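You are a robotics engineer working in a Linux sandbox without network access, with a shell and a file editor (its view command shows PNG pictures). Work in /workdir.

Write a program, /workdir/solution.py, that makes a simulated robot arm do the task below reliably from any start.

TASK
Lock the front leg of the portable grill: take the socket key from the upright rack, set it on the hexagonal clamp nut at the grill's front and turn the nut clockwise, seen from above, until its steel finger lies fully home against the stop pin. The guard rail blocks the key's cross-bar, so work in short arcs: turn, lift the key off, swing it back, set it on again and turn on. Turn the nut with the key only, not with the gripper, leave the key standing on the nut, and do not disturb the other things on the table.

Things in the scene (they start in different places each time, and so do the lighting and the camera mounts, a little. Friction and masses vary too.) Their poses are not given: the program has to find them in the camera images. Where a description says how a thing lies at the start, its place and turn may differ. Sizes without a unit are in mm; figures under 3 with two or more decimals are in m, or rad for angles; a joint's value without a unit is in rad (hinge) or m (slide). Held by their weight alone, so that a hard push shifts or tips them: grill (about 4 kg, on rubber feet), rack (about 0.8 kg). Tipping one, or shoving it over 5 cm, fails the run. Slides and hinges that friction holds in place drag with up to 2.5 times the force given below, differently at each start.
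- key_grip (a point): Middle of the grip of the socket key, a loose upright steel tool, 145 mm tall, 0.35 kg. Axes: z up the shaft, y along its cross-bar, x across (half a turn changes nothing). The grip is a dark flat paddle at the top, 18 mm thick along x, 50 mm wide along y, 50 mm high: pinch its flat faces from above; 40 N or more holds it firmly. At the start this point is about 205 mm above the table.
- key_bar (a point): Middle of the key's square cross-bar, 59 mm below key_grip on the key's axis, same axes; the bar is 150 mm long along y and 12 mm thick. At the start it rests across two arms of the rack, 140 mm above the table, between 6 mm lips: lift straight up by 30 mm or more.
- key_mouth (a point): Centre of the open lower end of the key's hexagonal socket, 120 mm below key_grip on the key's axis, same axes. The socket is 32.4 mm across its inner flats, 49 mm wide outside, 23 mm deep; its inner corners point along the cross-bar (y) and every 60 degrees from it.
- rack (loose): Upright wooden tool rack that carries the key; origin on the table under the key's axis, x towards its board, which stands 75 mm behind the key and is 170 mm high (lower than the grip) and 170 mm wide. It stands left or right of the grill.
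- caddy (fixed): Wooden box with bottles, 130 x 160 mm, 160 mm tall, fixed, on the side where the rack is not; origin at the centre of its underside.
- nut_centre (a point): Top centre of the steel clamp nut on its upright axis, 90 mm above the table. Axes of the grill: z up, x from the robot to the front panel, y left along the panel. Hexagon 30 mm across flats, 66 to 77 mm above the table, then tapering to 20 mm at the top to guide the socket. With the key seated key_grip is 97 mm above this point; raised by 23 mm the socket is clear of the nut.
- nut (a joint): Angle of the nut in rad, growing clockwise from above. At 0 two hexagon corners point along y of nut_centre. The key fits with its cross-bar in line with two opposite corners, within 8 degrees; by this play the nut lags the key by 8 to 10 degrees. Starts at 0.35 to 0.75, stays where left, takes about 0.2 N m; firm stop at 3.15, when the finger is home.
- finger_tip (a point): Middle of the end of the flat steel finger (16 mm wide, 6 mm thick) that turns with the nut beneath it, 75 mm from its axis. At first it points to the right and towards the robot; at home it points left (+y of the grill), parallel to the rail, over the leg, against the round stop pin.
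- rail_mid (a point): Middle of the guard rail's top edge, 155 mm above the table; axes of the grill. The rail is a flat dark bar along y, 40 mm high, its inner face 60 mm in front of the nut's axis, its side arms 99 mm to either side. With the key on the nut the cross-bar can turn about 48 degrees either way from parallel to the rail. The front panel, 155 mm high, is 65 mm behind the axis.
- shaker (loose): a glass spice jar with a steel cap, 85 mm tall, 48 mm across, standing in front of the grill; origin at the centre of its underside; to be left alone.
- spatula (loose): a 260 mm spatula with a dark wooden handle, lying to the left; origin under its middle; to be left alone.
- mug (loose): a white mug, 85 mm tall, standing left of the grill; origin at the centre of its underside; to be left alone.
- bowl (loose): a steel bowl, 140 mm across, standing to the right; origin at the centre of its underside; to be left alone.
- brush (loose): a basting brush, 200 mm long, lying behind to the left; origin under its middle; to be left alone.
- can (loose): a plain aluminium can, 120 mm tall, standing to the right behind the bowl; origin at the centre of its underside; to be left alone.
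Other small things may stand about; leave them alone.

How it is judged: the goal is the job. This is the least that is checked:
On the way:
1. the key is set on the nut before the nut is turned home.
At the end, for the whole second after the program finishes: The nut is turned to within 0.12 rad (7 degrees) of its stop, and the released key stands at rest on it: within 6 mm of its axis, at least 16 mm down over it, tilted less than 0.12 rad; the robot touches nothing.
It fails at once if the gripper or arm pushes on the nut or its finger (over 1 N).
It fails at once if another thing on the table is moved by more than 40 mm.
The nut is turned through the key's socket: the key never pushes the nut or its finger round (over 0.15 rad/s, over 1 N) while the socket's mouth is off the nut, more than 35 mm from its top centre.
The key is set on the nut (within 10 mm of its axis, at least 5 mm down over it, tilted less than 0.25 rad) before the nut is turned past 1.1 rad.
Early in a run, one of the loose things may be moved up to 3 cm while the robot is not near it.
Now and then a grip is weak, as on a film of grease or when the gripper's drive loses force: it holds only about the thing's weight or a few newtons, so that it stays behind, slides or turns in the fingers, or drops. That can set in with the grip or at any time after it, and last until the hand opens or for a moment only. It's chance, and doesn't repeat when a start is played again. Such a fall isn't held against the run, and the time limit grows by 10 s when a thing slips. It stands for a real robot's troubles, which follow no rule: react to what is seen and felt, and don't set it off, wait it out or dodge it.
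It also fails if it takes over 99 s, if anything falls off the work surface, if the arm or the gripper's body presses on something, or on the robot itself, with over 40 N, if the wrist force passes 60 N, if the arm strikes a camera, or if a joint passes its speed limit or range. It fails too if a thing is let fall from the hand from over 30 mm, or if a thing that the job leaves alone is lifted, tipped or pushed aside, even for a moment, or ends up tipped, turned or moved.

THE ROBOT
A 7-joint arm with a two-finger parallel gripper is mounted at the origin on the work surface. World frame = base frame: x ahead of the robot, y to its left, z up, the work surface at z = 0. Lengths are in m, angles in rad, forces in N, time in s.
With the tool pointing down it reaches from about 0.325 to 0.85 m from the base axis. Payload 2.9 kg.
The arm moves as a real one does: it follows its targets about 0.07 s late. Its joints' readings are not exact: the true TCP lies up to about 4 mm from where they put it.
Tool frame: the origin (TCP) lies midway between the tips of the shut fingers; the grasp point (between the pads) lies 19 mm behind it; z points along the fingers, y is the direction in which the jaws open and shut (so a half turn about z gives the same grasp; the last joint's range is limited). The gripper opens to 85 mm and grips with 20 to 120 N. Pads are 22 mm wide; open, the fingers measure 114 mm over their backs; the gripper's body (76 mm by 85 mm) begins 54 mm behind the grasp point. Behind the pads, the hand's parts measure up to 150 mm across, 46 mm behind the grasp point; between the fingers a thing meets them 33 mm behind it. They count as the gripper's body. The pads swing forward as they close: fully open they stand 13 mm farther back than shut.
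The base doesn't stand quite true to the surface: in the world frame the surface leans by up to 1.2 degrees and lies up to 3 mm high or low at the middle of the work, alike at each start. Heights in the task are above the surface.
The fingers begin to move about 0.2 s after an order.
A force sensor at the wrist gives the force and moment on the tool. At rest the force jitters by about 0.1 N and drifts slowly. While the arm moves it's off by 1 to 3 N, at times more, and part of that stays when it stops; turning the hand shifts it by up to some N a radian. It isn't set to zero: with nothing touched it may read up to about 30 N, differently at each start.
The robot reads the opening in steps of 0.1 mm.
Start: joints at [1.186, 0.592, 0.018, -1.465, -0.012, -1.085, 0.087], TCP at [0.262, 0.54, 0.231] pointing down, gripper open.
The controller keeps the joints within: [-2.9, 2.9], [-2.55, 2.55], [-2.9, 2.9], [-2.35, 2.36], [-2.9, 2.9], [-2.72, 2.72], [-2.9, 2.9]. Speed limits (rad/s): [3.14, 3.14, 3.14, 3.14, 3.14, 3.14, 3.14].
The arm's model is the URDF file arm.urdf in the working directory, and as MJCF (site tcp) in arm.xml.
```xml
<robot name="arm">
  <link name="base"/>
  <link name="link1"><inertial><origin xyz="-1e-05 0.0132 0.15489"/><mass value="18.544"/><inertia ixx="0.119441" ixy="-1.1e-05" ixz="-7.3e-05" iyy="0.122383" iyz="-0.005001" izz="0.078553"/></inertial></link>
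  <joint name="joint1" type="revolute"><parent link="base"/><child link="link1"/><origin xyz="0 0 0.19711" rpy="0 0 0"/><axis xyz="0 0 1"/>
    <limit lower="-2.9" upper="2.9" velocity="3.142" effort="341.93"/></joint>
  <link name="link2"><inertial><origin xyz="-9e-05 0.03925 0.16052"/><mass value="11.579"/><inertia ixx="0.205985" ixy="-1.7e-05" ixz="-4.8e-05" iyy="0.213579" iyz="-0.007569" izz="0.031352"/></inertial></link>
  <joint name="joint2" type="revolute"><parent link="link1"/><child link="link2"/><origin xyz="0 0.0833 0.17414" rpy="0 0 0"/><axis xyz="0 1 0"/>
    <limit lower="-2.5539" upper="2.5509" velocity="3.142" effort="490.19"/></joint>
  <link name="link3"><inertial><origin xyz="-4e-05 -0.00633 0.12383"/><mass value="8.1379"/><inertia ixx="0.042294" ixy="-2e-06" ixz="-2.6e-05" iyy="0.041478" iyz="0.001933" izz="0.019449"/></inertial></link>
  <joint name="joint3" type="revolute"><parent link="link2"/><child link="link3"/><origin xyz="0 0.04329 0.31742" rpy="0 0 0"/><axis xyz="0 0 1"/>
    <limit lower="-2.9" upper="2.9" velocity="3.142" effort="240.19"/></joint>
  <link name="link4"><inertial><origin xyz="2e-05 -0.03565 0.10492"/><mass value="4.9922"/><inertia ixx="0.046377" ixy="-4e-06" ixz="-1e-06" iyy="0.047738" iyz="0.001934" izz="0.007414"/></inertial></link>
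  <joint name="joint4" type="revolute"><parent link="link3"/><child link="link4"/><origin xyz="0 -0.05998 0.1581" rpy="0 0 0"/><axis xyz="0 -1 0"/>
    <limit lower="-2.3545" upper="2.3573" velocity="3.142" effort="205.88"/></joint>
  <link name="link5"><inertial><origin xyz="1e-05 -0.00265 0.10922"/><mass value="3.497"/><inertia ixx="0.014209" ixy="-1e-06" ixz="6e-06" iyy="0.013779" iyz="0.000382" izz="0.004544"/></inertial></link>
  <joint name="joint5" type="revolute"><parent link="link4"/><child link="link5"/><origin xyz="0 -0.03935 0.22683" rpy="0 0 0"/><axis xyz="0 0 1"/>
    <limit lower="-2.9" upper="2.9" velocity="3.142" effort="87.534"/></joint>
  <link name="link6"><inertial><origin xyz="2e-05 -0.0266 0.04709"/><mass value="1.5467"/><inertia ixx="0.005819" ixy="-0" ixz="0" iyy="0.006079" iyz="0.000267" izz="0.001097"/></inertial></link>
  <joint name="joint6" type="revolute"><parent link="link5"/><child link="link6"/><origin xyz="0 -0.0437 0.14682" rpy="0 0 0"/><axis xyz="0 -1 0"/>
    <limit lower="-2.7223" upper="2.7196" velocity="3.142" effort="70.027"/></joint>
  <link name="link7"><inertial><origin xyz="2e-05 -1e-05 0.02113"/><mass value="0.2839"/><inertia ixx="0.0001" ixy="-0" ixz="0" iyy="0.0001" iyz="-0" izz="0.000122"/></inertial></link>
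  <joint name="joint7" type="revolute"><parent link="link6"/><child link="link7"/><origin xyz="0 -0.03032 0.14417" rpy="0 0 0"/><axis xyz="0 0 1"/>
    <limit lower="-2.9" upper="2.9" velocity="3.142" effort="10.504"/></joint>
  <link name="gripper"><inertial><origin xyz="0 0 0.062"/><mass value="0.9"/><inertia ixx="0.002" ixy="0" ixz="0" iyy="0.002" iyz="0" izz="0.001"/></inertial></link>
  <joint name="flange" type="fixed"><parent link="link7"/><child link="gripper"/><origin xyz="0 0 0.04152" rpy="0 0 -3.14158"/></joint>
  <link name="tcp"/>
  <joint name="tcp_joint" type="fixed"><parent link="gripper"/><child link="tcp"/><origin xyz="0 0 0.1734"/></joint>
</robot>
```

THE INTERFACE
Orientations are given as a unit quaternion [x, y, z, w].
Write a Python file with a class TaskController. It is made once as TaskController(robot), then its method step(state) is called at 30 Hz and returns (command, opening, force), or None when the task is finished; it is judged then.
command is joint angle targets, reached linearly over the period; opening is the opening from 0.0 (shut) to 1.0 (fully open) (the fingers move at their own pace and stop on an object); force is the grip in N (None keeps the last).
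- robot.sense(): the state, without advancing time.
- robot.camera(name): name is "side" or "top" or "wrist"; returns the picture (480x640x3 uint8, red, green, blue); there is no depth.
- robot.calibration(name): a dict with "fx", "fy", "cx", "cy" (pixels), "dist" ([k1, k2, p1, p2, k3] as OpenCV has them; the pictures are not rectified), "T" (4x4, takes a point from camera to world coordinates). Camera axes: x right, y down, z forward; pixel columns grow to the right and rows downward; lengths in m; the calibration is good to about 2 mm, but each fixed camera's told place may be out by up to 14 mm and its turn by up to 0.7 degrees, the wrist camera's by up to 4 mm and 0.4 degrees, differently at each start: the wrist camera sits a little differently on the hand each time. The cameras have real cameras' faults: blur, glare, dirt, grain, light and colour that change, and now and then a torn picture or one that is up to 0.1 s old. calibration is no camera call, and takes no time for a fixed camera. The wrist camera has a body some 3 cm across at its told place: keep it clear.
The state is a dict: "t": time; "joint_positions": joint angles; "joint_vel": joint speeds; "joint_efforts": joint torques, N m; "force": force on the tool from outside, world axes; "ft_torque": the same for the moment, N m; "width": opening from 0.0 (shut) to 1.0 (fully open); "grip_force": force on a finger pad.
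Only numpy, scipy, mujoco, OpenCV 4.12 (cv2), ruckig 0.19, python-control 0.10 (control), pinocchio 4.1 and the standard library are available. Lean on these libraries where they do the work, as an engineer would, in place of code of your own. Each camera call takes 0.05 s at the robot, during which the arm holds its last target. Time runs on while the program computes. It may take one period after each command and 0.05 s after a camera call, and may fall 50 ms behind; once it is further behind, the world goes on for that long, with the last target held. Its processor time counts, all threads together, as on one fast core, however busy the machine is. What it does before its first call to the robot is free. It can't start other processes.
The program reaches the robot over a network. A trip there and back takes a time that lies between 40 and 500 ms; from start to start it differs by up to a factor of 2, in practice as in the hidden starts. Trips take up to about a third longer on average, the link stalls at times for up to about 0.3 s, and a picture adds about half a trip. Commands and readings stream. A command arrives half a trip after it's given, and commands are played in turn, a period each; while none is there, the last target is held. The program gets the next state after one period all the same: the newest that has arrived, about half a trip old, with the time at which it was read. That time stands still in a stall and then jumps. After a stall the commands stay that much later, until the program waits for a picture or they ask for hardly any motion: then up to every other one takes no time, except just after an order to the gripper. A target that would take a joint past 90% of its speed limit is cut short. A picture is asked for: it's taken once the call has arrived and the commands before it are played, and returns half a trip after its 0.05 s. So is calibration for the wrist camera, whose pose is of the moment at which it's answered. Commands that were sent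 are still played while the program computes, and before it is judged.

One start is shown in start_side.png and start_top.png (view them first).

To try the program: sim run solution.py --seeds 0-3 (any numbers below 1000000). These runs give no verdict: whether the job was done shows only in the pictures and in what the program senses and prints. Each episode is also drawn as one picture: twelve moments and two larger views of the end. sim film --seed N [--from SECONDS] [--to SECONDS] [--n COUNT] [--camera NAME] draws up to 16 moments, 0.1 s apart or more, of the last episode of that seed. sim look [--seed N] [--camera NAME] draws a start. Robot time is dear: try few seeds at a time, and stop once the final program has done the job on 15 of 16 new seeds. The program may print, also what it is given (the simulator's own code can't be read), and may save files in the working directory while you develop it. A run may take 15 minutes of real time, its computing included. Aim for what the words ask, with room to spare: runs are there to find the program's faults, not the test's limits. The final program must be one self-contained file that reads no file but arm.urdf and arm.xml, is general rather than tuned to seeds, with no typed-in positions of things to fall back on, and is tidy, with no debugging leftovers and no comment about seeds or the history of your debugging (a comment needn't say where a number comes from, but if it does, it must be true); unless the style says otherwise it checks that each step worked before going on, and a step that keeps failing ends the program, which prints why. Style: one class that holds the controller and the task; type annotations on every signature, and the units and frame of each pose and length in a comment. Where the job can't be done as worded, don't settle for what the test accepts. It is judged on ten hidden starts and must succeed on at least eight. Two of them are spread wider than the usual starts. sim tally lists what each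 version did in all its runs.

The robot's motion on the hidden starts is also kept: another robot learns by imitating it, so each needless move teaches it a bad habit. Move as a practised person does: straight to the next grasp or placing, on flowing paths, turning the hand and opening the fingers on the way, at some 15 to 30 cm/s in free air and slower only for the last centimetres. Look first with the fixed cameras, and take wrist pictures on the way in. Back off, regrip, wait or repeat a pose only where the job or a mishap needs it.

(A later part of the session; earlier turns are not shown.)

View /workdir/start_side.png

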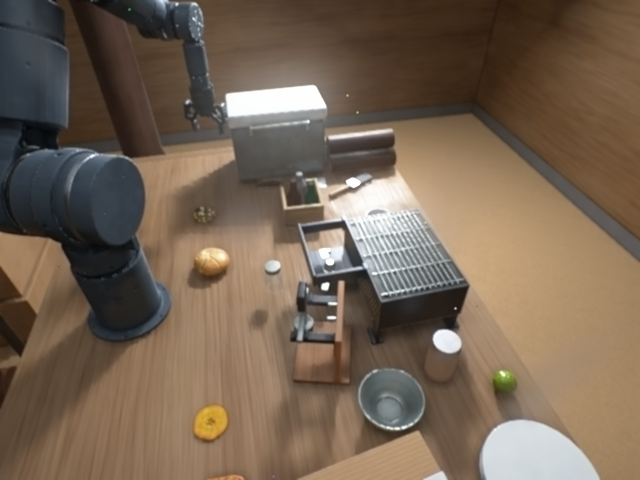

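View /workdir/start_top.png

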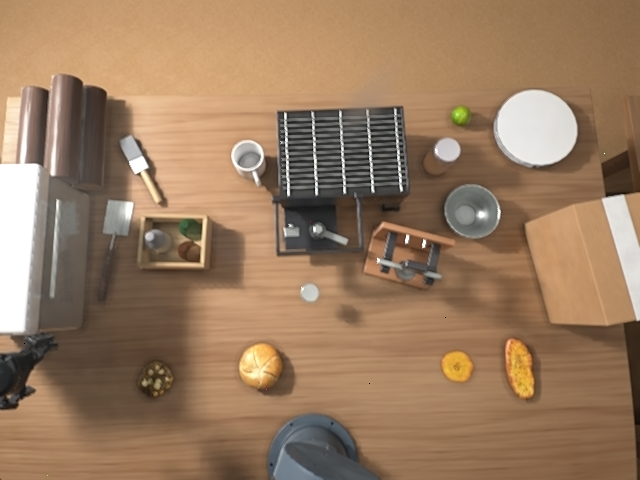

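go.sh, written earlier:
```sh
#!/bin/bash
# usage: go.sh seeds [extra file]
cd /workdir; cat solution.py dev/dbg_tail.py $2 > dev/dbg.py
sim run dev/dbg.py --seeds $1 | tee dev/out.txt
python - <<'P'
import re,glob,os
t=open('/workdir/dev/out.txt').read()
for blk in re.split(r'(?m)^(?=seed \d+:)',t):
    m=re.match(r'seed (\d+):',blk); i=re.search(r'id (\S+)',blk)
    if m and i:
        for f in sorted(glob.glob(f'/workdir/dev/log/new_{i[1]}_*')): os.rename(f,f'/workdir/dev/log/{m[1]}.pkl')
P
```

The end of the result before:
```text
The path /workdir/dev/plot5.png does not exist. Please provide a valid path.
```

```bash
cd /workdir; python dev/sum.py 5 6 7; sim film --seed 4 --from 9 --to 13.6 --n 12 --camera wrist; sim film --seed 4 --from 6 --to 13.6 --n 12
```

```text
5 appr@0.0 grip@2.9 carr@5.0 look@7.3 set_@7.5 turn@11.7[nut31 Fz11/14 S3 T0.61] lift@13.3 look@14.7 set_@14.9 turn@16.7[nut85 Fz4/15 S5 T0.65] lift@18.4 look@19.8 set_@20.0 turn@21.9[nut144 Fz5/17 S4 T0.99] let_@24.4 @26.0 | w 17.1 17.1 gf 70.0 {'finger': 0.0, 'grill': 0.85, 'key': 0.6, 'pads': 0.83, 'rack': 0.83} end 180.5
6 appr@0.0 grip@2.4 carr@4.9 look@8.0 set_@8.2 turn@12.2[nut24 Fz9/12 S4 T0.40] lift@13.9 look@15.3 set_@15.6 turn@17.6[nut85 Fz-0/1 S2 T0.40] lift@19.2 look@20.6 set_@20.8 turn@22.9[nut146 Fz12/12 S1 T0.64] let_@25.4 @27.1 | w 17.1 17.1 gf 71.0 {'finger': 0.0, 'grill': 0.85, 'key': 0.72, 'pads': 0.93, 'rack': 0.77} end 180.5
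7 appr@0.0 grip@4.4 carr@6.4 look@8.8 set_@9.0 turn@12.0[nut38 Fz22/24 S9 T0.47] lift@13.5 look@14.9 set_@15.1 turn@17.0[nut85 Fz6/7 S3 T0.47] lift@18.6 look@20.1 set_@20.2 turn@22.0[nut145 Fz4/17 S3 T0.83] let_@24.6 @26.2 | w 17.1 17.1 gf 68.0 {'finger': 0.0, 'grill': 0.87, 'key': 0.64, 'pads': 0.91, 'rack': 0.8} end 180.5
picture: /workdir/pics/part_0_4.png
picture: /workdir/pics/part_1_4.png
```

View /workdir/pics/part_0_4.png

View /workdir/pics/part_1_4.png

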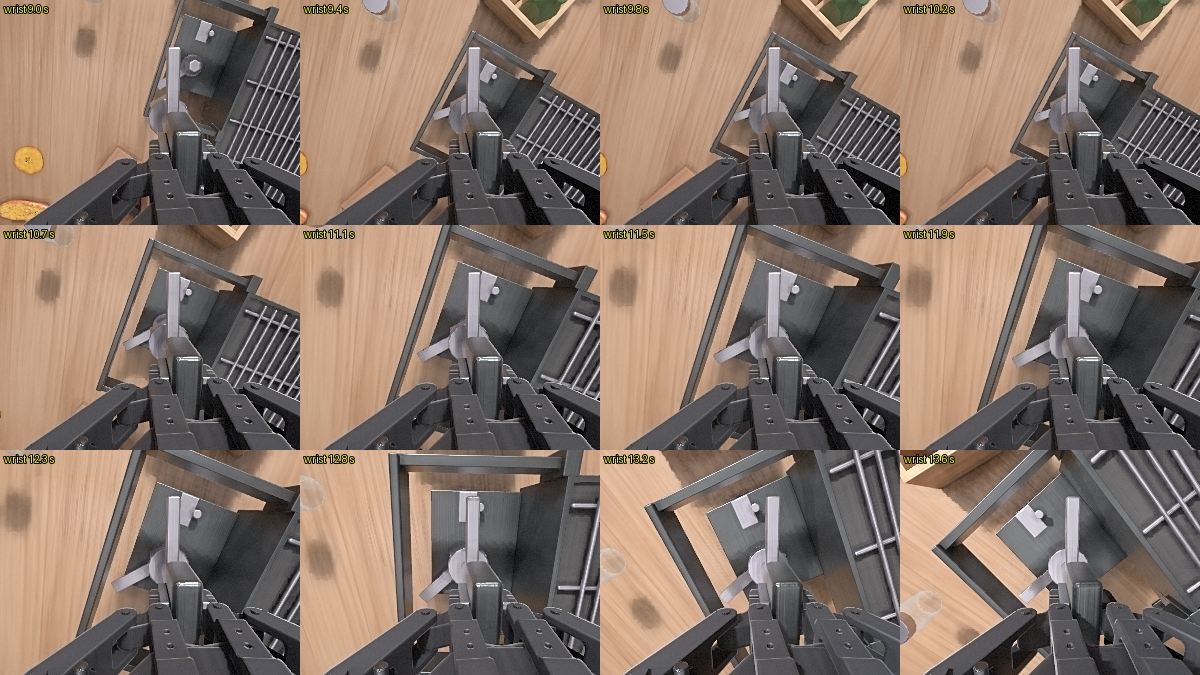

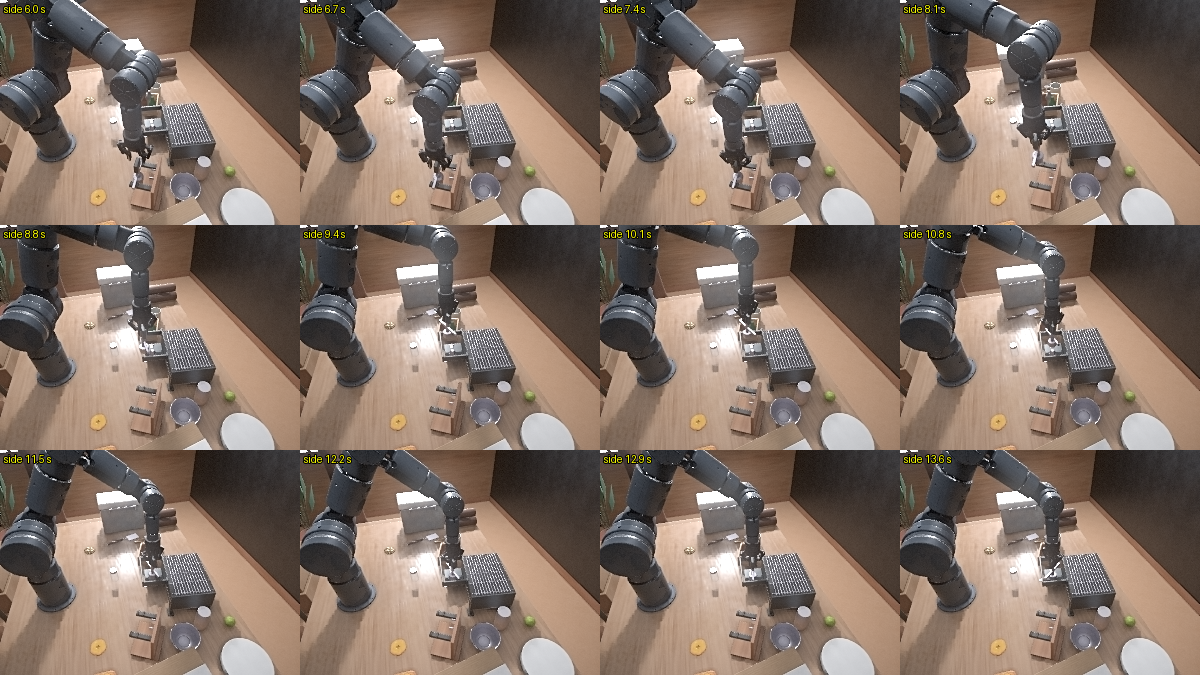

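```bash
cd /workdir; python - <<'E'
s=open('dev/dbg_tail.py').read()
i=s.index("        if r is None: _pk")
s=s[:i]+'''        if len(s.L['log'])==1: s.id=f'{s.L["cal"]["top"]["T"][0,3]:.6f}'; print('id',s.id)
        if r is None or len(s.L['log'])%60==0 or (np.linalg.norm(s.L['log'][-1]['load'][:3])>35 and len(s.L['log'])%3==0):
            with open(f'/workdir/dev/log/new_{s.id}_0.pkl','wb') as f: _pk.dump(s.L,f)
        return r
'''
open('dev/dbg_tail.py','w').write(s)
E
dev/go.sh 4; python dev/sum.py 4; python dev/an.py 4
```

View /workdir/dev/plot4.png

```text
seed 4: ran (29.44 s, 0.48 s of it while the program computed)
  peaks (forces smoothed over 0.04 s; joint_speed as a share of its limit): {'wrist_N': 28.13, 'joint_speed': 0.45}
  printed:
    id 0.338811
    Done at 27.9 s: the key stands on the nut, at 3.15 rad.
seed 4 drawn, picture: /workdir/pics/film_16_4.png
1 run
4 appr@0.0 grip@4.8 carr@7.0 look@9.3 set_@9.6 turn@13.4[nut40 Fz16/27 S6 T0.29] lift@14.8 look@16.3 set_@16.5 turn@18.3[nut87 Fz5/14 S3 T0.28] lift@19.9 look@21.4 set_@21.6 turn@23.4[nut147 Fz12/14 S3 T0.79] let_@25.9 @27.6 | w 17.1 17.1 gf 68.0 {'finger': 0.0, 'grill': 0.87, 'key': 0.63, 'pads': 0.88, 'rack': 0.73} end 180.5
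== seed 4
1 t=5.3 pads   m=0.88 n=48 d=[-0.2  0.   1.3  0.  -0.  -0.1] abs=[ 0.8  0.   1.3  0.  -0.  -0.1]
1 t=5.3 rack   m=0.73 n=177 d=[ 1.8 -1.8  1.1 -0.7 -0.8 -0.6] abs=[ 403.4 -378.1    1.1   -0.8   -0.6  -27.9]
1 t=5.3 key    m=0.77 n=121 d=[-0.9  0.4 -1.2  0.2  0.4 -0.2] abs=[ 13.5  -2.9 -93.8  -0.4  -0.5   0.9]
2 t=9.9 key    m=0.72 n=68 d=[ 0.4  0.6 -0.2 -0.1  0.   0.1] abs=[ 0.4  1.3  0.8 -0.1  0.   0.1]
2 t=9.9 key    m=0.63 n=66 d=[ 0.4 -0.6 -3.7  0.2 -0.   0.2] abs=[ 0.4  2.4  4.3  0.2 -0.   0.2]
2 t=9.9 grill  m=0.90 n=210 d=[ 0.9 -1.3  0.5 -1.1 -0.2  0.3] abs=[556.8 -72.3   0.5  -1.2  -0.1  -8.4]
2 t=9.9 finger m=0.96 n=26 d=[ 0.   0.  -0.  -0.   0.   0.2] abs=[556.8 -72.3   0.5  -1.1  -0.5 -48.3]
3 t=16.8 key    m=0.73 n=67 d=[ 0.2  0.4  1.5 -0.3  0.   0. ] abs=[ 0.2  1.1  2.6 -0.3  0.   0. ]
3 t=16.8 key    m=0.80 n=65 d=[ 0.1 -1.  -2.7 -0.1 -0.   0.1] abs=[ 0.1  2.   5.3 -0.1 -0.   0.1]
3 t=16.8 grill  m=0.91 n=187 d=[ 1.2  0.3  4.1  0.  -0.5  0.1] abs=[558.2 -72.    0.8  -1.2  -0.7  -8.3]
3 t=16.8 finger m=0.97 n=38 d=[ 0.   0.   0.  -0.   0.   0.2] abs=[558.2 -72.    0.8  -0.5  -1.5 -95.2]
4 t=21.9 key    m=0.81 n=67 d=[ 0.6 -0.9 -1.2 -0.6  0.   0. ] abs=[ 0.6 -0.2 -0.1 -0.6  0.   0. ]
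4 t=21.9 key    m=0.74 n=65 d=[ 0.2 -0.9 -2.8 -0.  -0.   0.1] abs=[ 0.2  2.1  5.2 -0.  -0.   0.1]
4 t=21.9 grill  m=0.87 n=189 d=[ 1.3  0.5  4.2  0.1 -0.5  0.1] abs=[558.2 -71.8   0.9  -1.1  -0.7  -8.3]
4 t=21.9 finger m=0.92 n=26 d=[ 0.  -0.   0.   0.   0.  -0.2] abs=[ 558.2  -71.8    0.9    0.5   -1.7 -155.1]
5 t=27.9 key    m=0.89 n=107 d=[-0.9  0.2  0.7  0.1  0.2  0.7] abs=[ -2.1   0.3 -97.2   0.1   0.4  -0.1]
5 t=27.9 grill  m=0.88 n=253 d=[-0.6  0.4  3.1  0.3 -0.1  0.1] abs=[556.3 -71.6  -0.2  -0.9  -0.2  -8.3]
5 t=27.9 finger m=0.00 n=9 d=[-0.  0. -0.  0.  0. -0.] abs=[556.3 -71.6  -0.2  -0.3   1.4 171.7]
cpu [0.24, 0.05, 0.09, 0.08, 0.08, 0.11]
```

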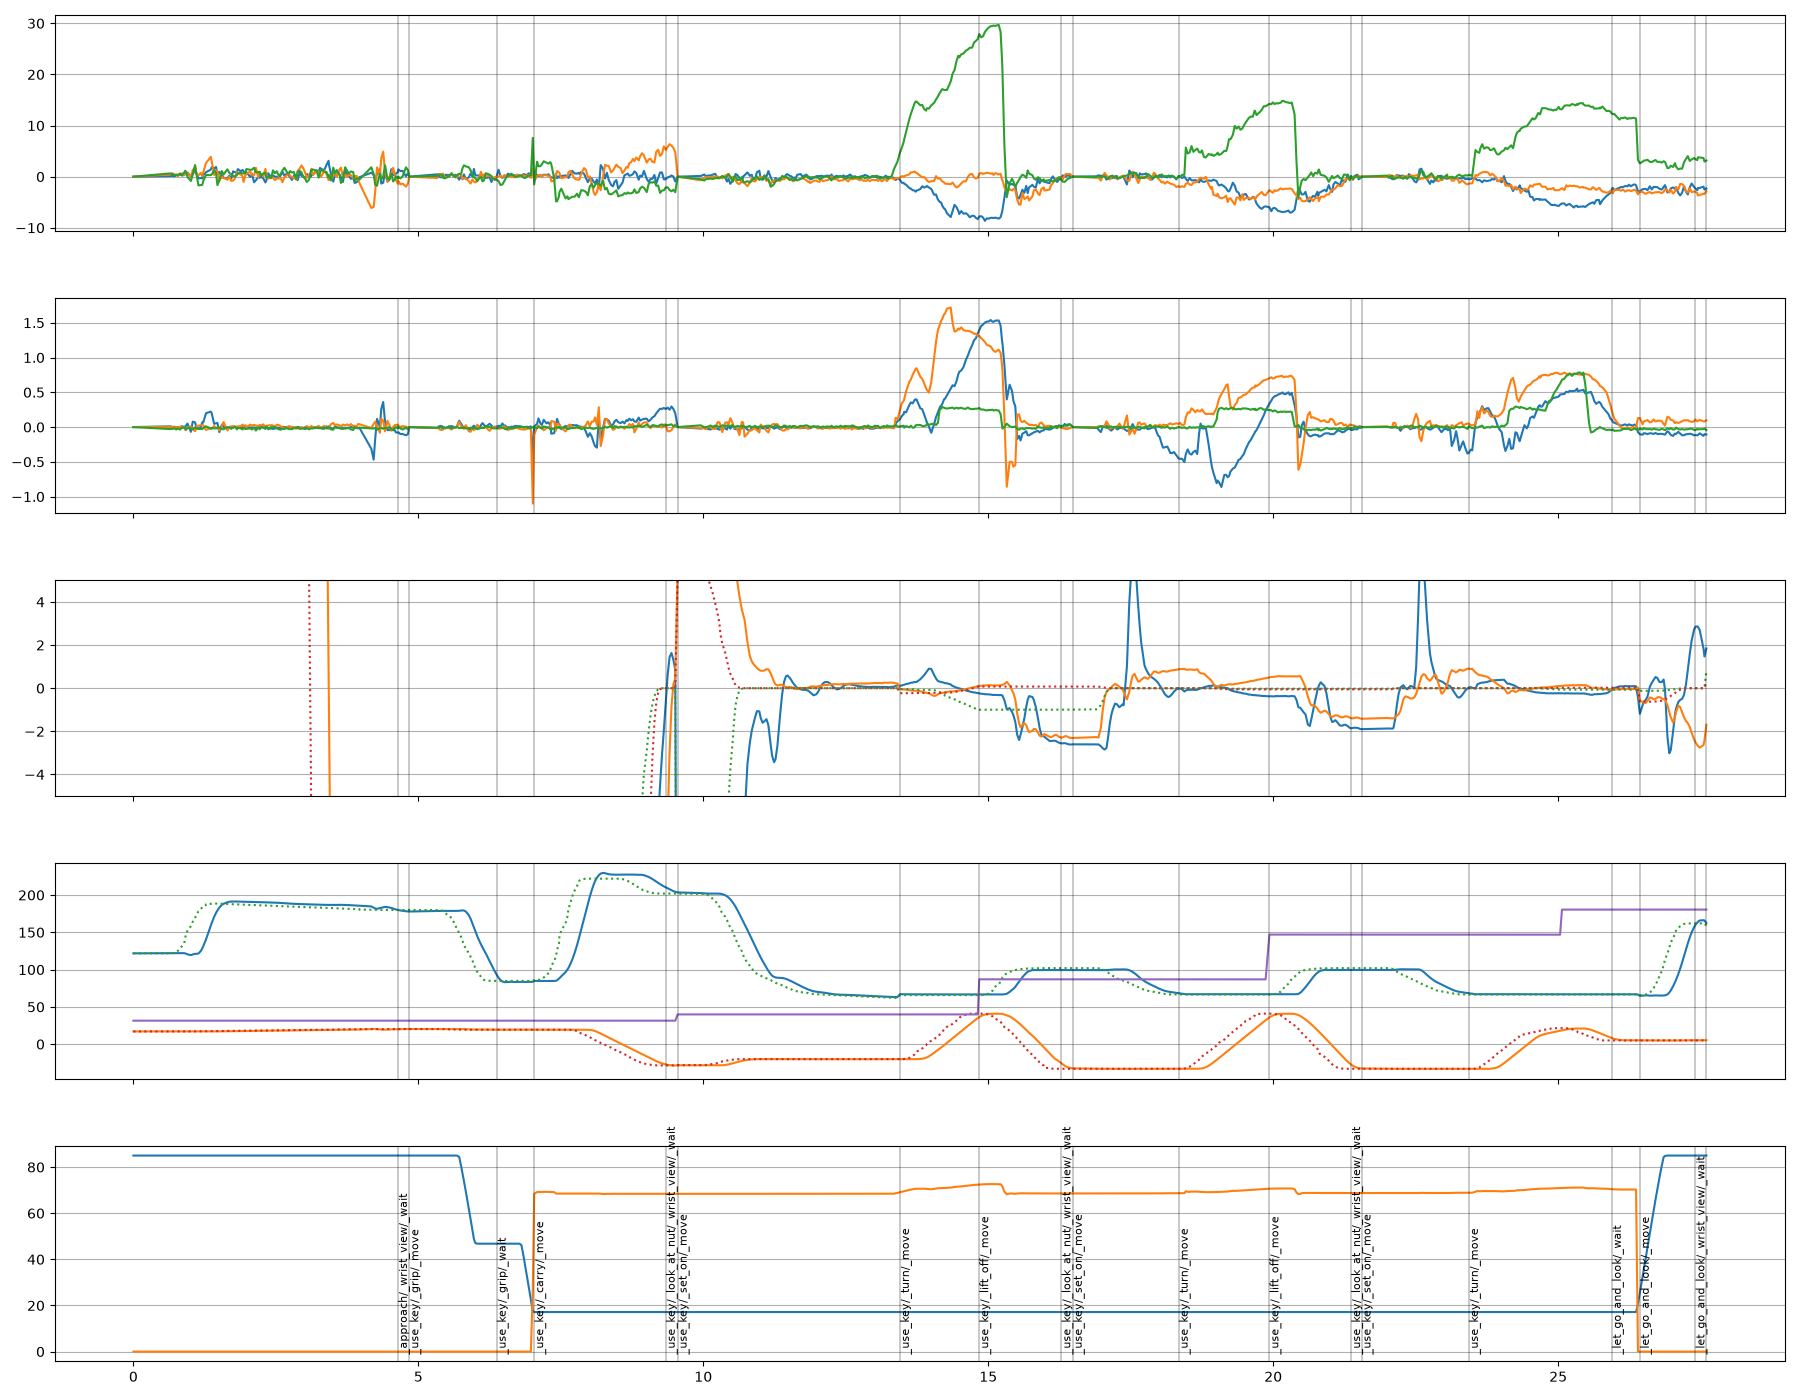

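```bash
cd /workdir; f=$(sim film --seed 4 --from 9 --to 13.6 --n 12 --camera wrist | awk '{print $2}'); python -c "
import cv2,numpy as np
a=cv2.imread('pics/part_0_4.png'); b=cv2.imread('$f')
def c(im,k): r,q=divmod(k,4); return cv2.resize(im[r*225+35:r*225+185,q*300+140:q*300+220],None,fx=4,fy=4,interpolation=cv2.INTER_CUBIC)
cv2.imwrite('dev/m.png',np.hstack([c(a,0),c(b,0),c(a,3),c(b,3),c(a,8),c(b,8)]))"; python dev/an.py 5 6 7 | grep " key \|seed"; python -c "
import cv2,numpy as np
a=cv2.imread('pics/part_0_4.png'); b=cv2.imread('$f')
def c(im,k): r,q=divmod(k,4); return cv2.resize(im[r*225+35:r*225+185,q*300+140:q*300+220],None,fx=4,fy=4,interpolation=cv2.INTER_CUBIC)
cv2.imwrite('dev/m2.png',np.hstack([c(a,0),c(b,0),c(a,3),c(b,3),c(a,8),c(b,8)]))"
```

View /workdir/dev/m2.png

```text
== seed 5
1 t=3.2 key    m=0.71 n=107 d=[-0.5 -0.5 -2.2 -0.1 -0.1 -0.7] abs=[  -1.9   -1.2 -105.4   -1.1   -0.2   -1. ]
2 t=7.7 key    m=0.82 n=66 d=[ 0.1  1.   2.2 -0.1 -0.  -0. ] abs=[ 0.1  0.1  3.3 -0.1 -0.  -0. ]
2 t=7.7 key    m=0.80 n=66 d=[ 0.   0.1 -0.2 -0.2 -0.  -0. ] abs=[ 0.   0.1  3.8 -0.2 -0.  -0. ]
3 t=15.2 key    m=0.86 n=66 d=[-0.1  0.9  2.7 -0.3  0.  -0. ] abs=[-0.1 -0.   3.7 -0.3  0.  -0. ]
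3 t=15.2 key    m=0.86 n=66 d=[-0.1  0.   0.1 -0.3  0.  -0. ] abs=[-0.1  0.   4.1 -0.3  0.  -0. ]
4 t=20.3 key    m=0.82 n=66 d=[-0.   0.9  2.4 -0.2  0.  -0.1] abs=[-0.   0.   3.5 -0.2  0.  -0.1]
4 t=20.3 key    m=0.79 n=66 d=[-0.   0.  -0.2 -0.3  0.  -0.1] abs=[-0.   0.   3.8 -0.3  0.  -0.1]
5 t=26.3 key    m=0.60 n=108 d=[ 0.7  0.8 -0.1 -0.4 -0.5  0.7] abs=[ -0.1   2.2 -97.2  -0.3  -0.4  -0. ]
== seed 6
1 t=3.0 key    m=0.88 n=121 d=[-0.4  0.5 -0.4  0.1  0.2 -0.6] abs=[   4.5    2.8 -107.5   -0.9   -0.2   -0.2]
2 t=8.7 key    m=0.85 n=62 d=[ 0.1  0.1 -1.8  0.2 -0.   0.1] abs=[ 0.1 -0.6 -1.   0.2 -0.   0.1]
2 t=8.7 key    m=0.84 n=62 d=[-0.1  0.5 -1.3 -0.1 -0.   0.2] abs=[-0.1  0.5  2.7 -0.1 -0.   0.2]
3 t=16.1 key    m=0.81 n=63 d=[0.1 1.1 0.5 0.  0.  0. ] abs=[0.1 0.4 1.3 0.  0.  0. ]
3 t=16.1 key    m=0.80 n=64 d=[-0.4 -0.4  0.7 -0.3 -0.   0.1] abs=[-0.4  3.8  4.8  1.4 -0.   0.1]
4 t=21.4 key    m=0.81 n=63 d=[ 0.1  0.4 -2.  -0.1  0.   0. ] abs=[ 0.1 -0.3 -1.2 -0.1  0.   0. ]
4 t=21.4 key    m=0.72 n=64 d=[-0.3 -0.8 -2.4 -0.2 -0.   0.1] abs=[-0.3  3.4  1.6  1.5 -0.   0. ]
5 t=27.6 key    m=0.90 n=107 d=[-2.1 -1.6 -4.1  0.3  0.1 -1.1] abs=[  -2.1    3.5 -100.4    0.3    0.1    0.6]
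== seed 7
1 t=4.8 key    m=0.84 n=105 d=[-0.3  0.7  1.2  0.  -0.  -0.6] abs=[ -3.6   2.6 -91.5  -1.1  -0.4  -0.5]
2 t=9.3 key    m=0.65 n=65 d=[ 0.1 -0.1  0.9  0.1  0.   0. ] abs=[ 0.1 -0.4  0.3  0.1  0.   0. ]
2 t=9.3 key    m=0.73 n=66 d=[-0.5 -0.3  0.9 -0.4 -0.   0.1] abs=[-0.5  0.9 -3.1  1.3 -0.   0.1]
3 t=15.5 key    m=0.66 n=64 d=[ 0.1  0.   1.1  0.2 -0.  -0.1] abs=[ 0.1 -0.3  0.4  0.2 -0.  -0.1]
3 t=15.5 key    m=0.64 n=64 d=[ 0.1 -0.2  0.6  0.3 -0.  -0.1] abs=[ 0.1 -0.2  0.6  0.3 -0.  -0.1]
4 t=20.5 key    m=0.64 n=64 d=[ 0.1 -0.1  1.2  0.1 -0.  -0. ] abs=[ 0.1 -0.5  0.5  0.1 -0.  -0. ]
4 t=20.5 key    m=0.68 n=65 d=[ 0.8  0.2  0.3 -0.1 -0.  -0.1] abs=[ 0.8  1.4 -3.6  1.7 -0.  -0.1]
5 t=26.4 key    m=0.81 n=107 d=[-1.4 -1.2 -1.  -0.4  0.5  0.4] abs=[ -1.9  -1.6 -98.8  -0.4   0.6  -0.3]
```

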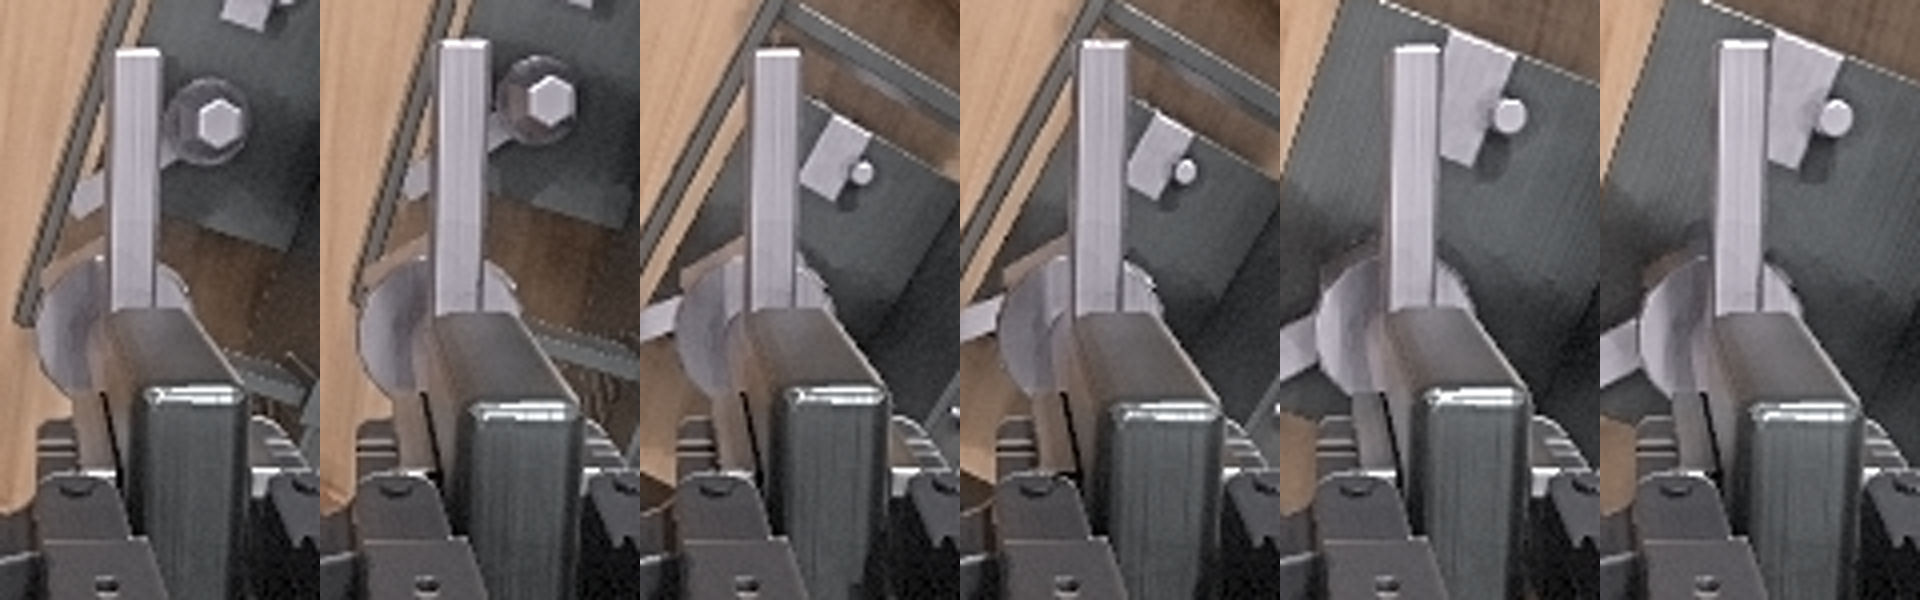

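```bash
cd /workdir; cat > dev/pad.py <<'E'
import sys,os; os.chdir('/workdir'); sys.path[:0]=['/workdir','/workdir/dev']
from common import *
from solution import *
c=TaskController(None); o=[]
for s in range(8):
    L=pickle.load(open(f'dev/log/{s}.pkl','rb')); mount=L['log'][-1]['mount']
    k=[f for f in L['fits'] if f[1]=='key']; e=[e for e in L['log'] if e['st']['grip_force']>20][0]
    off=c._vector(fk(e['st']['joint_positions'])@c.grasp,k[0][2]); held=c.grasp@c._shift(y=off[1],z=off[2])
    for i in (2,4 if s else 4):
        im=L['pics'][i][1]; v={**L['cal']['wrist'],'T':mount}
        big=cv2.resize(im[230:420,330:480],None,fx=3,fy=3,interpolation=cv2.INTER_CUBIC); big=(255*(big/255.)**.7).astype(np.uint8)
        P=np.array([(x,y,z) for x in(-.009,.009) for y,z in((.025,.145),(.025,.095),(.005,.145))]+[(0,.025,.145)])
        for u in c._project(v,held,P): cv2.circle(big,tuple(np.round((u-(330,230))*3+1).astype(int)),2,(255,0,0),-1)
        o.append(big)
save('m.png',cv2.resize(np.vstack([np.hstack(o[i:i+4]) for i in range(0,16,4)]),None,fx=.85,fy=.85))
E
python dev/pad.py
```

View /workdir/dev/m.png

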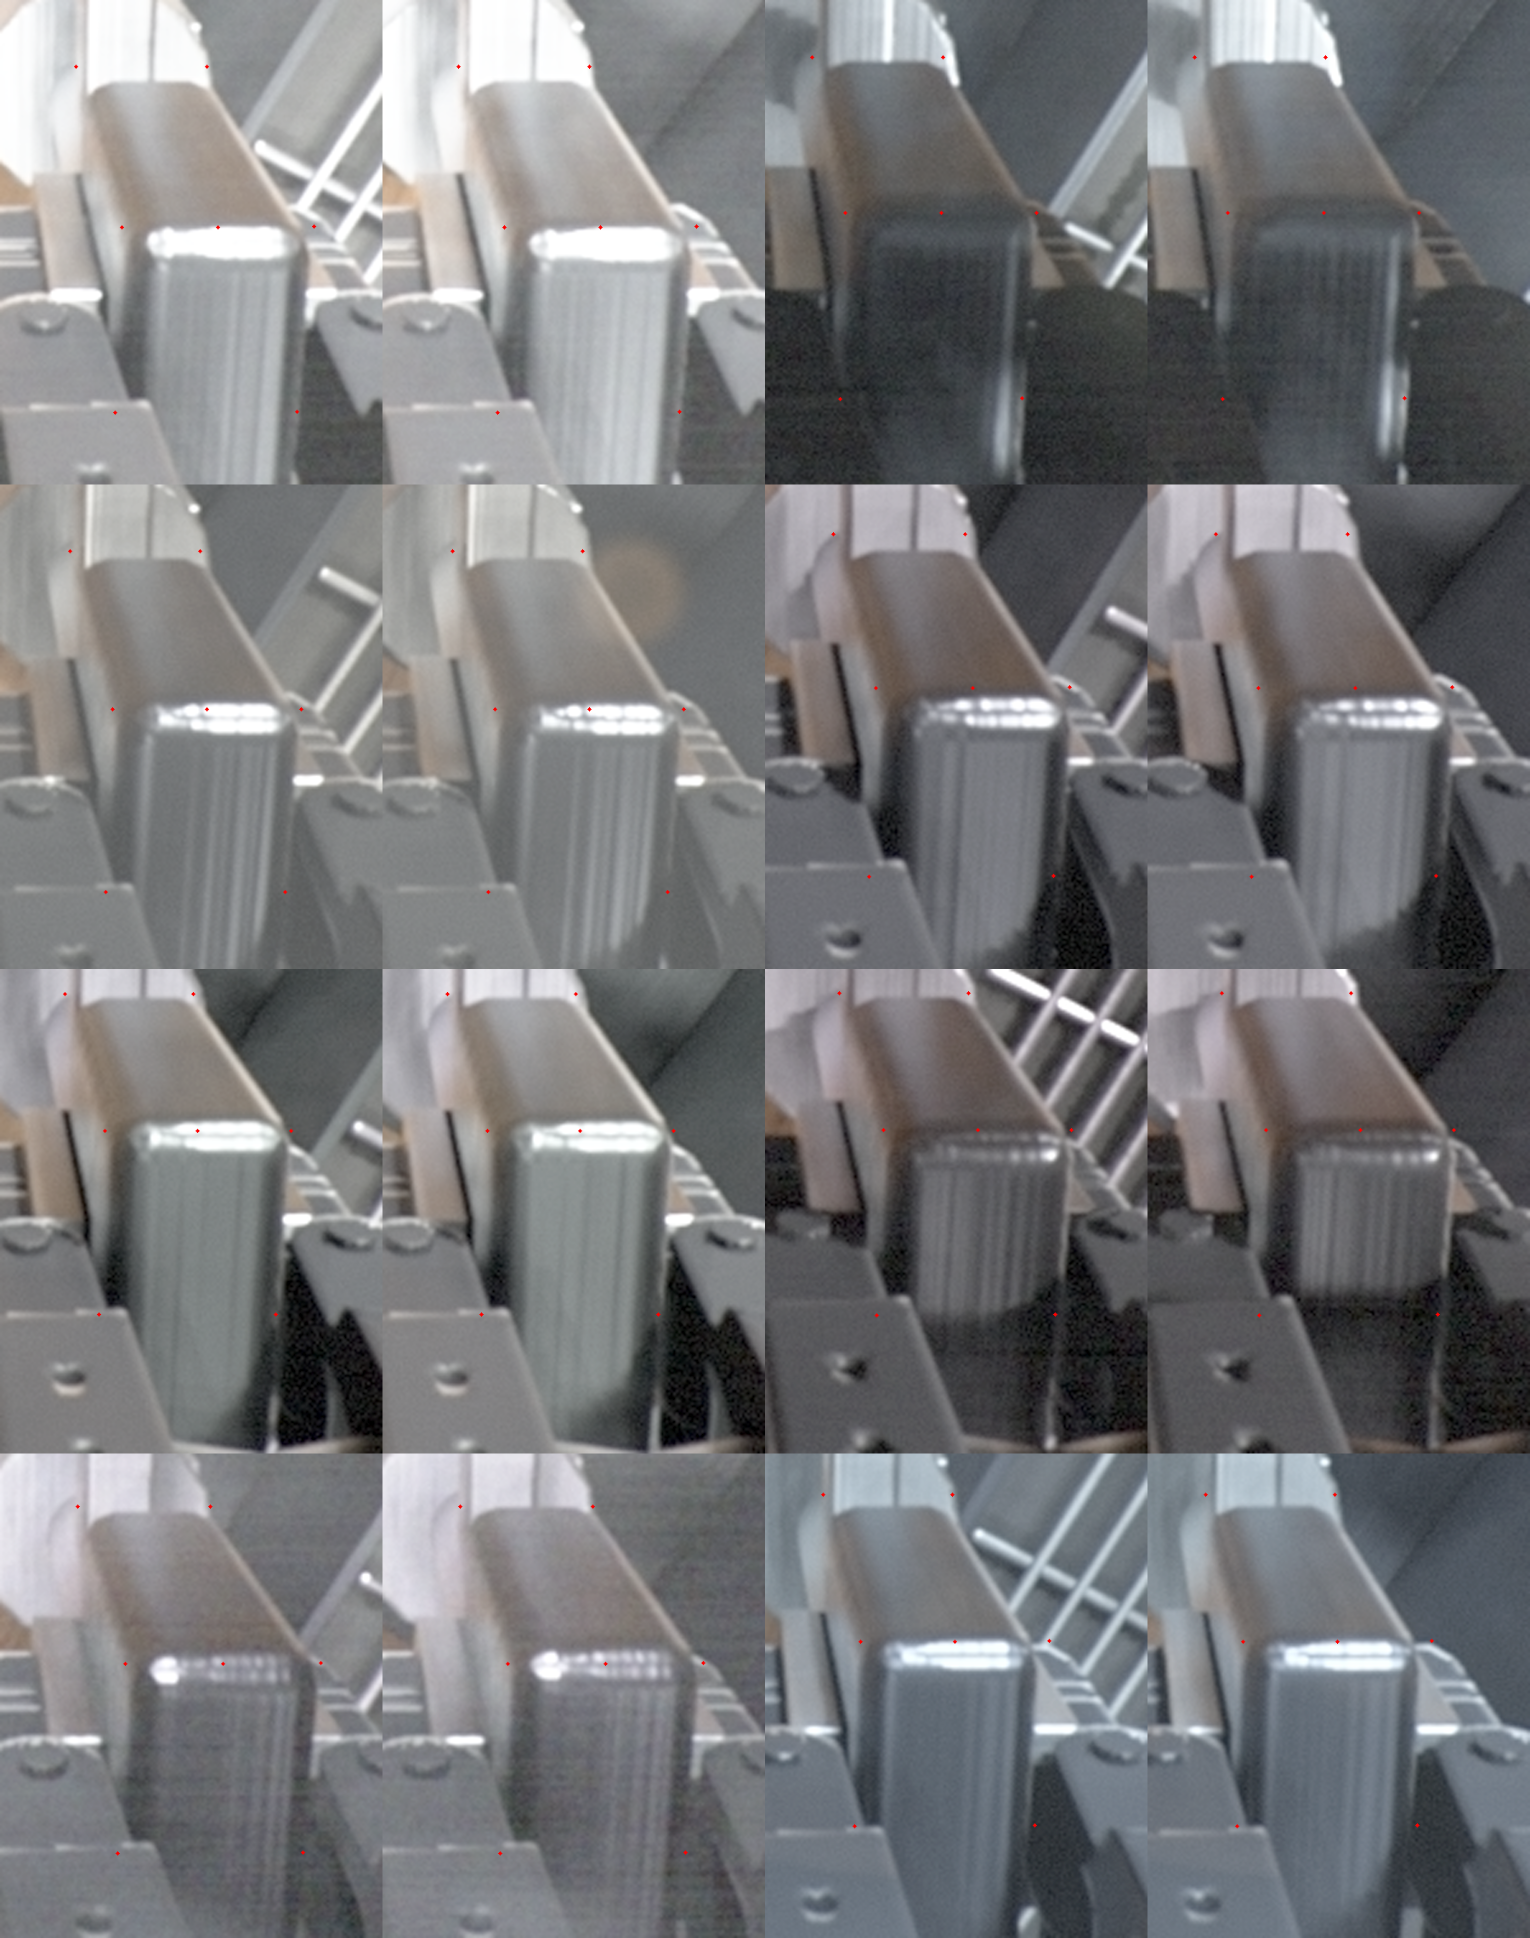

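```bash
cd /workdir; cat > dev/held.py <<'E'
import sys,os,time; os.chdir('/workdir'); sys.path[:0]=['/workdir','/workdir/dev']
from common import *
from solution import *
np.set_printoptions(precision=1)
c=TaskController(None); D=[]
for s in range(8):
    L=pickle.load(open(f'dev/log/{s}.pkl','rb')); mount=L['log'][-1]['mount']
    k=[f for f in L['fits'] if f[1]=='key']; e=[e for e in L['log'] if e['st']['grip_force']>20][0]
    off=c._vector(fk(e['st']['joint_positions'])@c.grasp,k[0][2]); held=c.grasp@c._shift(y=off[1],z=off[2])
    for i in ((2,4,6) if s==0 else (2,3,4)): D.append((s,held,c._view(L['pics'][i][1],{**L['cal']['wrist'],'T':mount},1.0,[(0,372),(640,372),(640,480),(0,480)])))
box,disc=c._box,c._disc
for top,ybot,bl in ((144,23.7,74.8),(143,23.7,74.8),(142,23.7,74.8),(141,23.7,74.8),(142,23.7,74.2)):
    sh=c._shape([disc(0,0,22.8,29,33),box(-5.4,5.4,0,bl,55,67),box(-6.5,6.5,ybot-.4,ybot,95,top)],.001)
    keep=(abs(sh['along'][:,0])>.6)&(sh['points'][:,1]>.005)
    sh={k:(v if k=='solids' else v[keep]) for k,v in sh.items()}
    R=[]
    pivot=c._shift(z=.12); grid=pivot@c._grid(y=(.008,.001),z=(.026,.002),rx=(.18,.015))@np.linalg.inv(pivot)@c._shift(z=-.02)
    for s,held,v in D:
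        row=[]
        for dz in (0,.006):
            p,m=c._fit(v,sh,held@c._shift(z=dz),((1e-4,.003,.008),(.02,1e-4,1e-4)),(8,5,3,2)); x=c._vector(held,p); row+=[x[1]*1e3,x[2]*1e3,np.degrees(x[3]),m]
        t=time.process_time(); sc,p=c._search(v,sh,c.grasp,grid);p,m=c._fit(v,sh,p,((1e-4,.003,.008),(.02,1e-4,1e-4)),(3,2)); x=c._vector(held,p); row+=[x[1]*1e3,x[2]*1e3,np.degrees(x[3]),m,sc]
        R.append(row)
    R=np.array(R); print(top,ybot,bl,len(c._visible(v,sh,held)['points']),time.process_time()-t,'\n',R.mean(0),'\n',R.std(0))
    if top==142 and bl>74.5: print(R)
E
python dev/held.py
```

```text
144 23.7 74.8 59 0.07722328999999961 
 [ 0.5  2.9 -0.3  0.7  1.2  4.4  0.3  0.7  1.4  3.7  0.3  0.8  0.6] 
 [1.3 2.3 0.7 0.1 1.1 1.9 0.5 0.1 1.1 2.3 0.7 0.1 0. ]
143 23.7 74.8 59 0.07354429599999968 
 [ 0.4  3.3 -0.4  0.7  1.4  4.7  0.5  0.7  1.4  3.2  0.3  0.8  0.6] 
 [1.2 2.4 0.6 0.1 1.1 2.  0.6 0.1 1.7 2.7 1.3 0.1 0. ]
142 23.7 74.8 59 0.07295043500000009 
 [ 0.2  3.2 -0.5  0.8  1.5  4.9  0.6  0.7  1.2  3.5  0.1  0.8  0.6] 
 [1.  2.  0.6 0.1 1.2 2.  0.6 0.1 1.9 2.9 1.5 0.1 0. ]
[[-0.5  4.5 -1.1  0.7  0.7  6.6  0.1  0.8 -0.6  4.6 -1.1  0.7  0.5]
 [ 0.2  3.9 -0.7  0.7  1.4  6.3  0.5  0.8  3.1  2.7  1.8  0.6  0.6]
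 [ 0.   4.6 -0.8  0.6  2.9  3.2  1.6  0.8  3.1  3.   1.7  0.7  0.6]
 [ 0.   0.7 -0.5  0.7  1.7  4.1  1.1  0.7  0.9  5.  -0.7  0.7  0.7]
 [ 1.   2.5  0.5  0.7  1.   2.5  0.4  0.7  0.1  0.7 -0.4  0.7  0.6]
 [ 0.7  1.7  0.1  0.6  1.9  4.5  1.3  0.7  1.3  5.7 -0.4  0.6  0.7]
 [ 0.4  3.9 -0.8  0.8  2.3  3.9  0.8  0.6 -0.1  5.6 -1.3  0.8  0.6]
 [-0.   4.8 -1.1  0.9  1.7  5.7  0.4  0.6 -0.   4.8 -1.1  0.9  0.6]
 [ 0.6  3.3 -0.6  0.8  2.2  4.1  0.8  0.6  0.   4.9 -1.1  0.7  0.6]
 [-1.2  5.2 -1.   0.8 -0.1  7.2  0.   0.6 -1.4  5.6 -1.1  0.8  0.6]
 [-1.2  5.2 -1.   0.9 -0.5  6.4 -0.3  0.7 -1.3  5.6 -1.1  0.9  0.6]
 [-1.1  5.2 -1.   0.9 -0.5  6.4 -0.3  0.7 -1.2  5.5 -1.1  0.9  0.6]
 [-0.1  6.  -1.4  0.9  0.9  8.1 -0.4  0.6  5.8 -3.2  3.3  0.8  0.6]
 [ 0.   5.6 -1.3  0.9  1.7  6.   0.3  0.7 -0.1  5.9 -1.4  0.8  0.6]
 [-0.2  6.3 -1.5  0.9  0.8  8.5 -0.5  0.7 -0.2  6.4 -1.5  0.9  0.6]
 [ 0.8  3.8 -0.4  0.9  1.3  5.6  0.3  0.7  1.4  7.  -0.6  0.9  0.6]
 [ 1.   2.9 -0.1  0.9  1.7  4.7  0.6  0.7  0.   2.9 -1.   0.9  0.6]
 [ 0.9  3.1 -0.2  0.9  1.5  5.   0.5  0.7  0.   2.8 -1.   0.9  0.6]
 [ 1.1  2.  -0.3  0.7  2.1  3.8  0.7  0.7  2.2  3.8  0.7  0.7  0.6]
 [ 2.3 -1.   1.   0.9  4.8  5.8  1.7  0.8  4.9  5.6  1.8  0.8  0.7]
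 [ 2.5  3.1  0.2  0.9  3.2  4.2  0.9  0.7  3.2  4.   0.9  0.7  0.6]
 [-0.5  0.  -0.3  0.8  1.7 -0.2  1.6  0.6  3.4 -3.7  2.8  0.8  0.7]
 [-0.5  0.1 -0.2  0.9  0.5  2.3  0.8  0.7  1.7 -0.6  1.7  0.6  0.7]
 [-0.7  0.5 -0.4  0.9  0.4  2.6  0.7  0.7  1.9 -1.2  1.9  0.6  0.6]]
141 23.7 74.8 59 0.077148459 
 [ 0.3  3.3 -0.4  0.9  1.5  5.   0.6  0.7  1.1  3.5  0.1  0.8  0.6] 
 [0.9 2.1 0.5 0.1 1.3 1.8 0.7 0.1 1.7 2.7 1.3 0.1 0. ]
142 23.7 74.2 59 0.0752914760000003 
 [ 0.5  4.6 -0.7  0.8  1.7  6.4  0.4  0.7  2.4  3.3  0.8  0.8  0.6] 
 [0.9 2.4 0.6 0.1 1.1 2.1 0.7 0.1 2.2 3.1 1.7 0.1 0.1]
```

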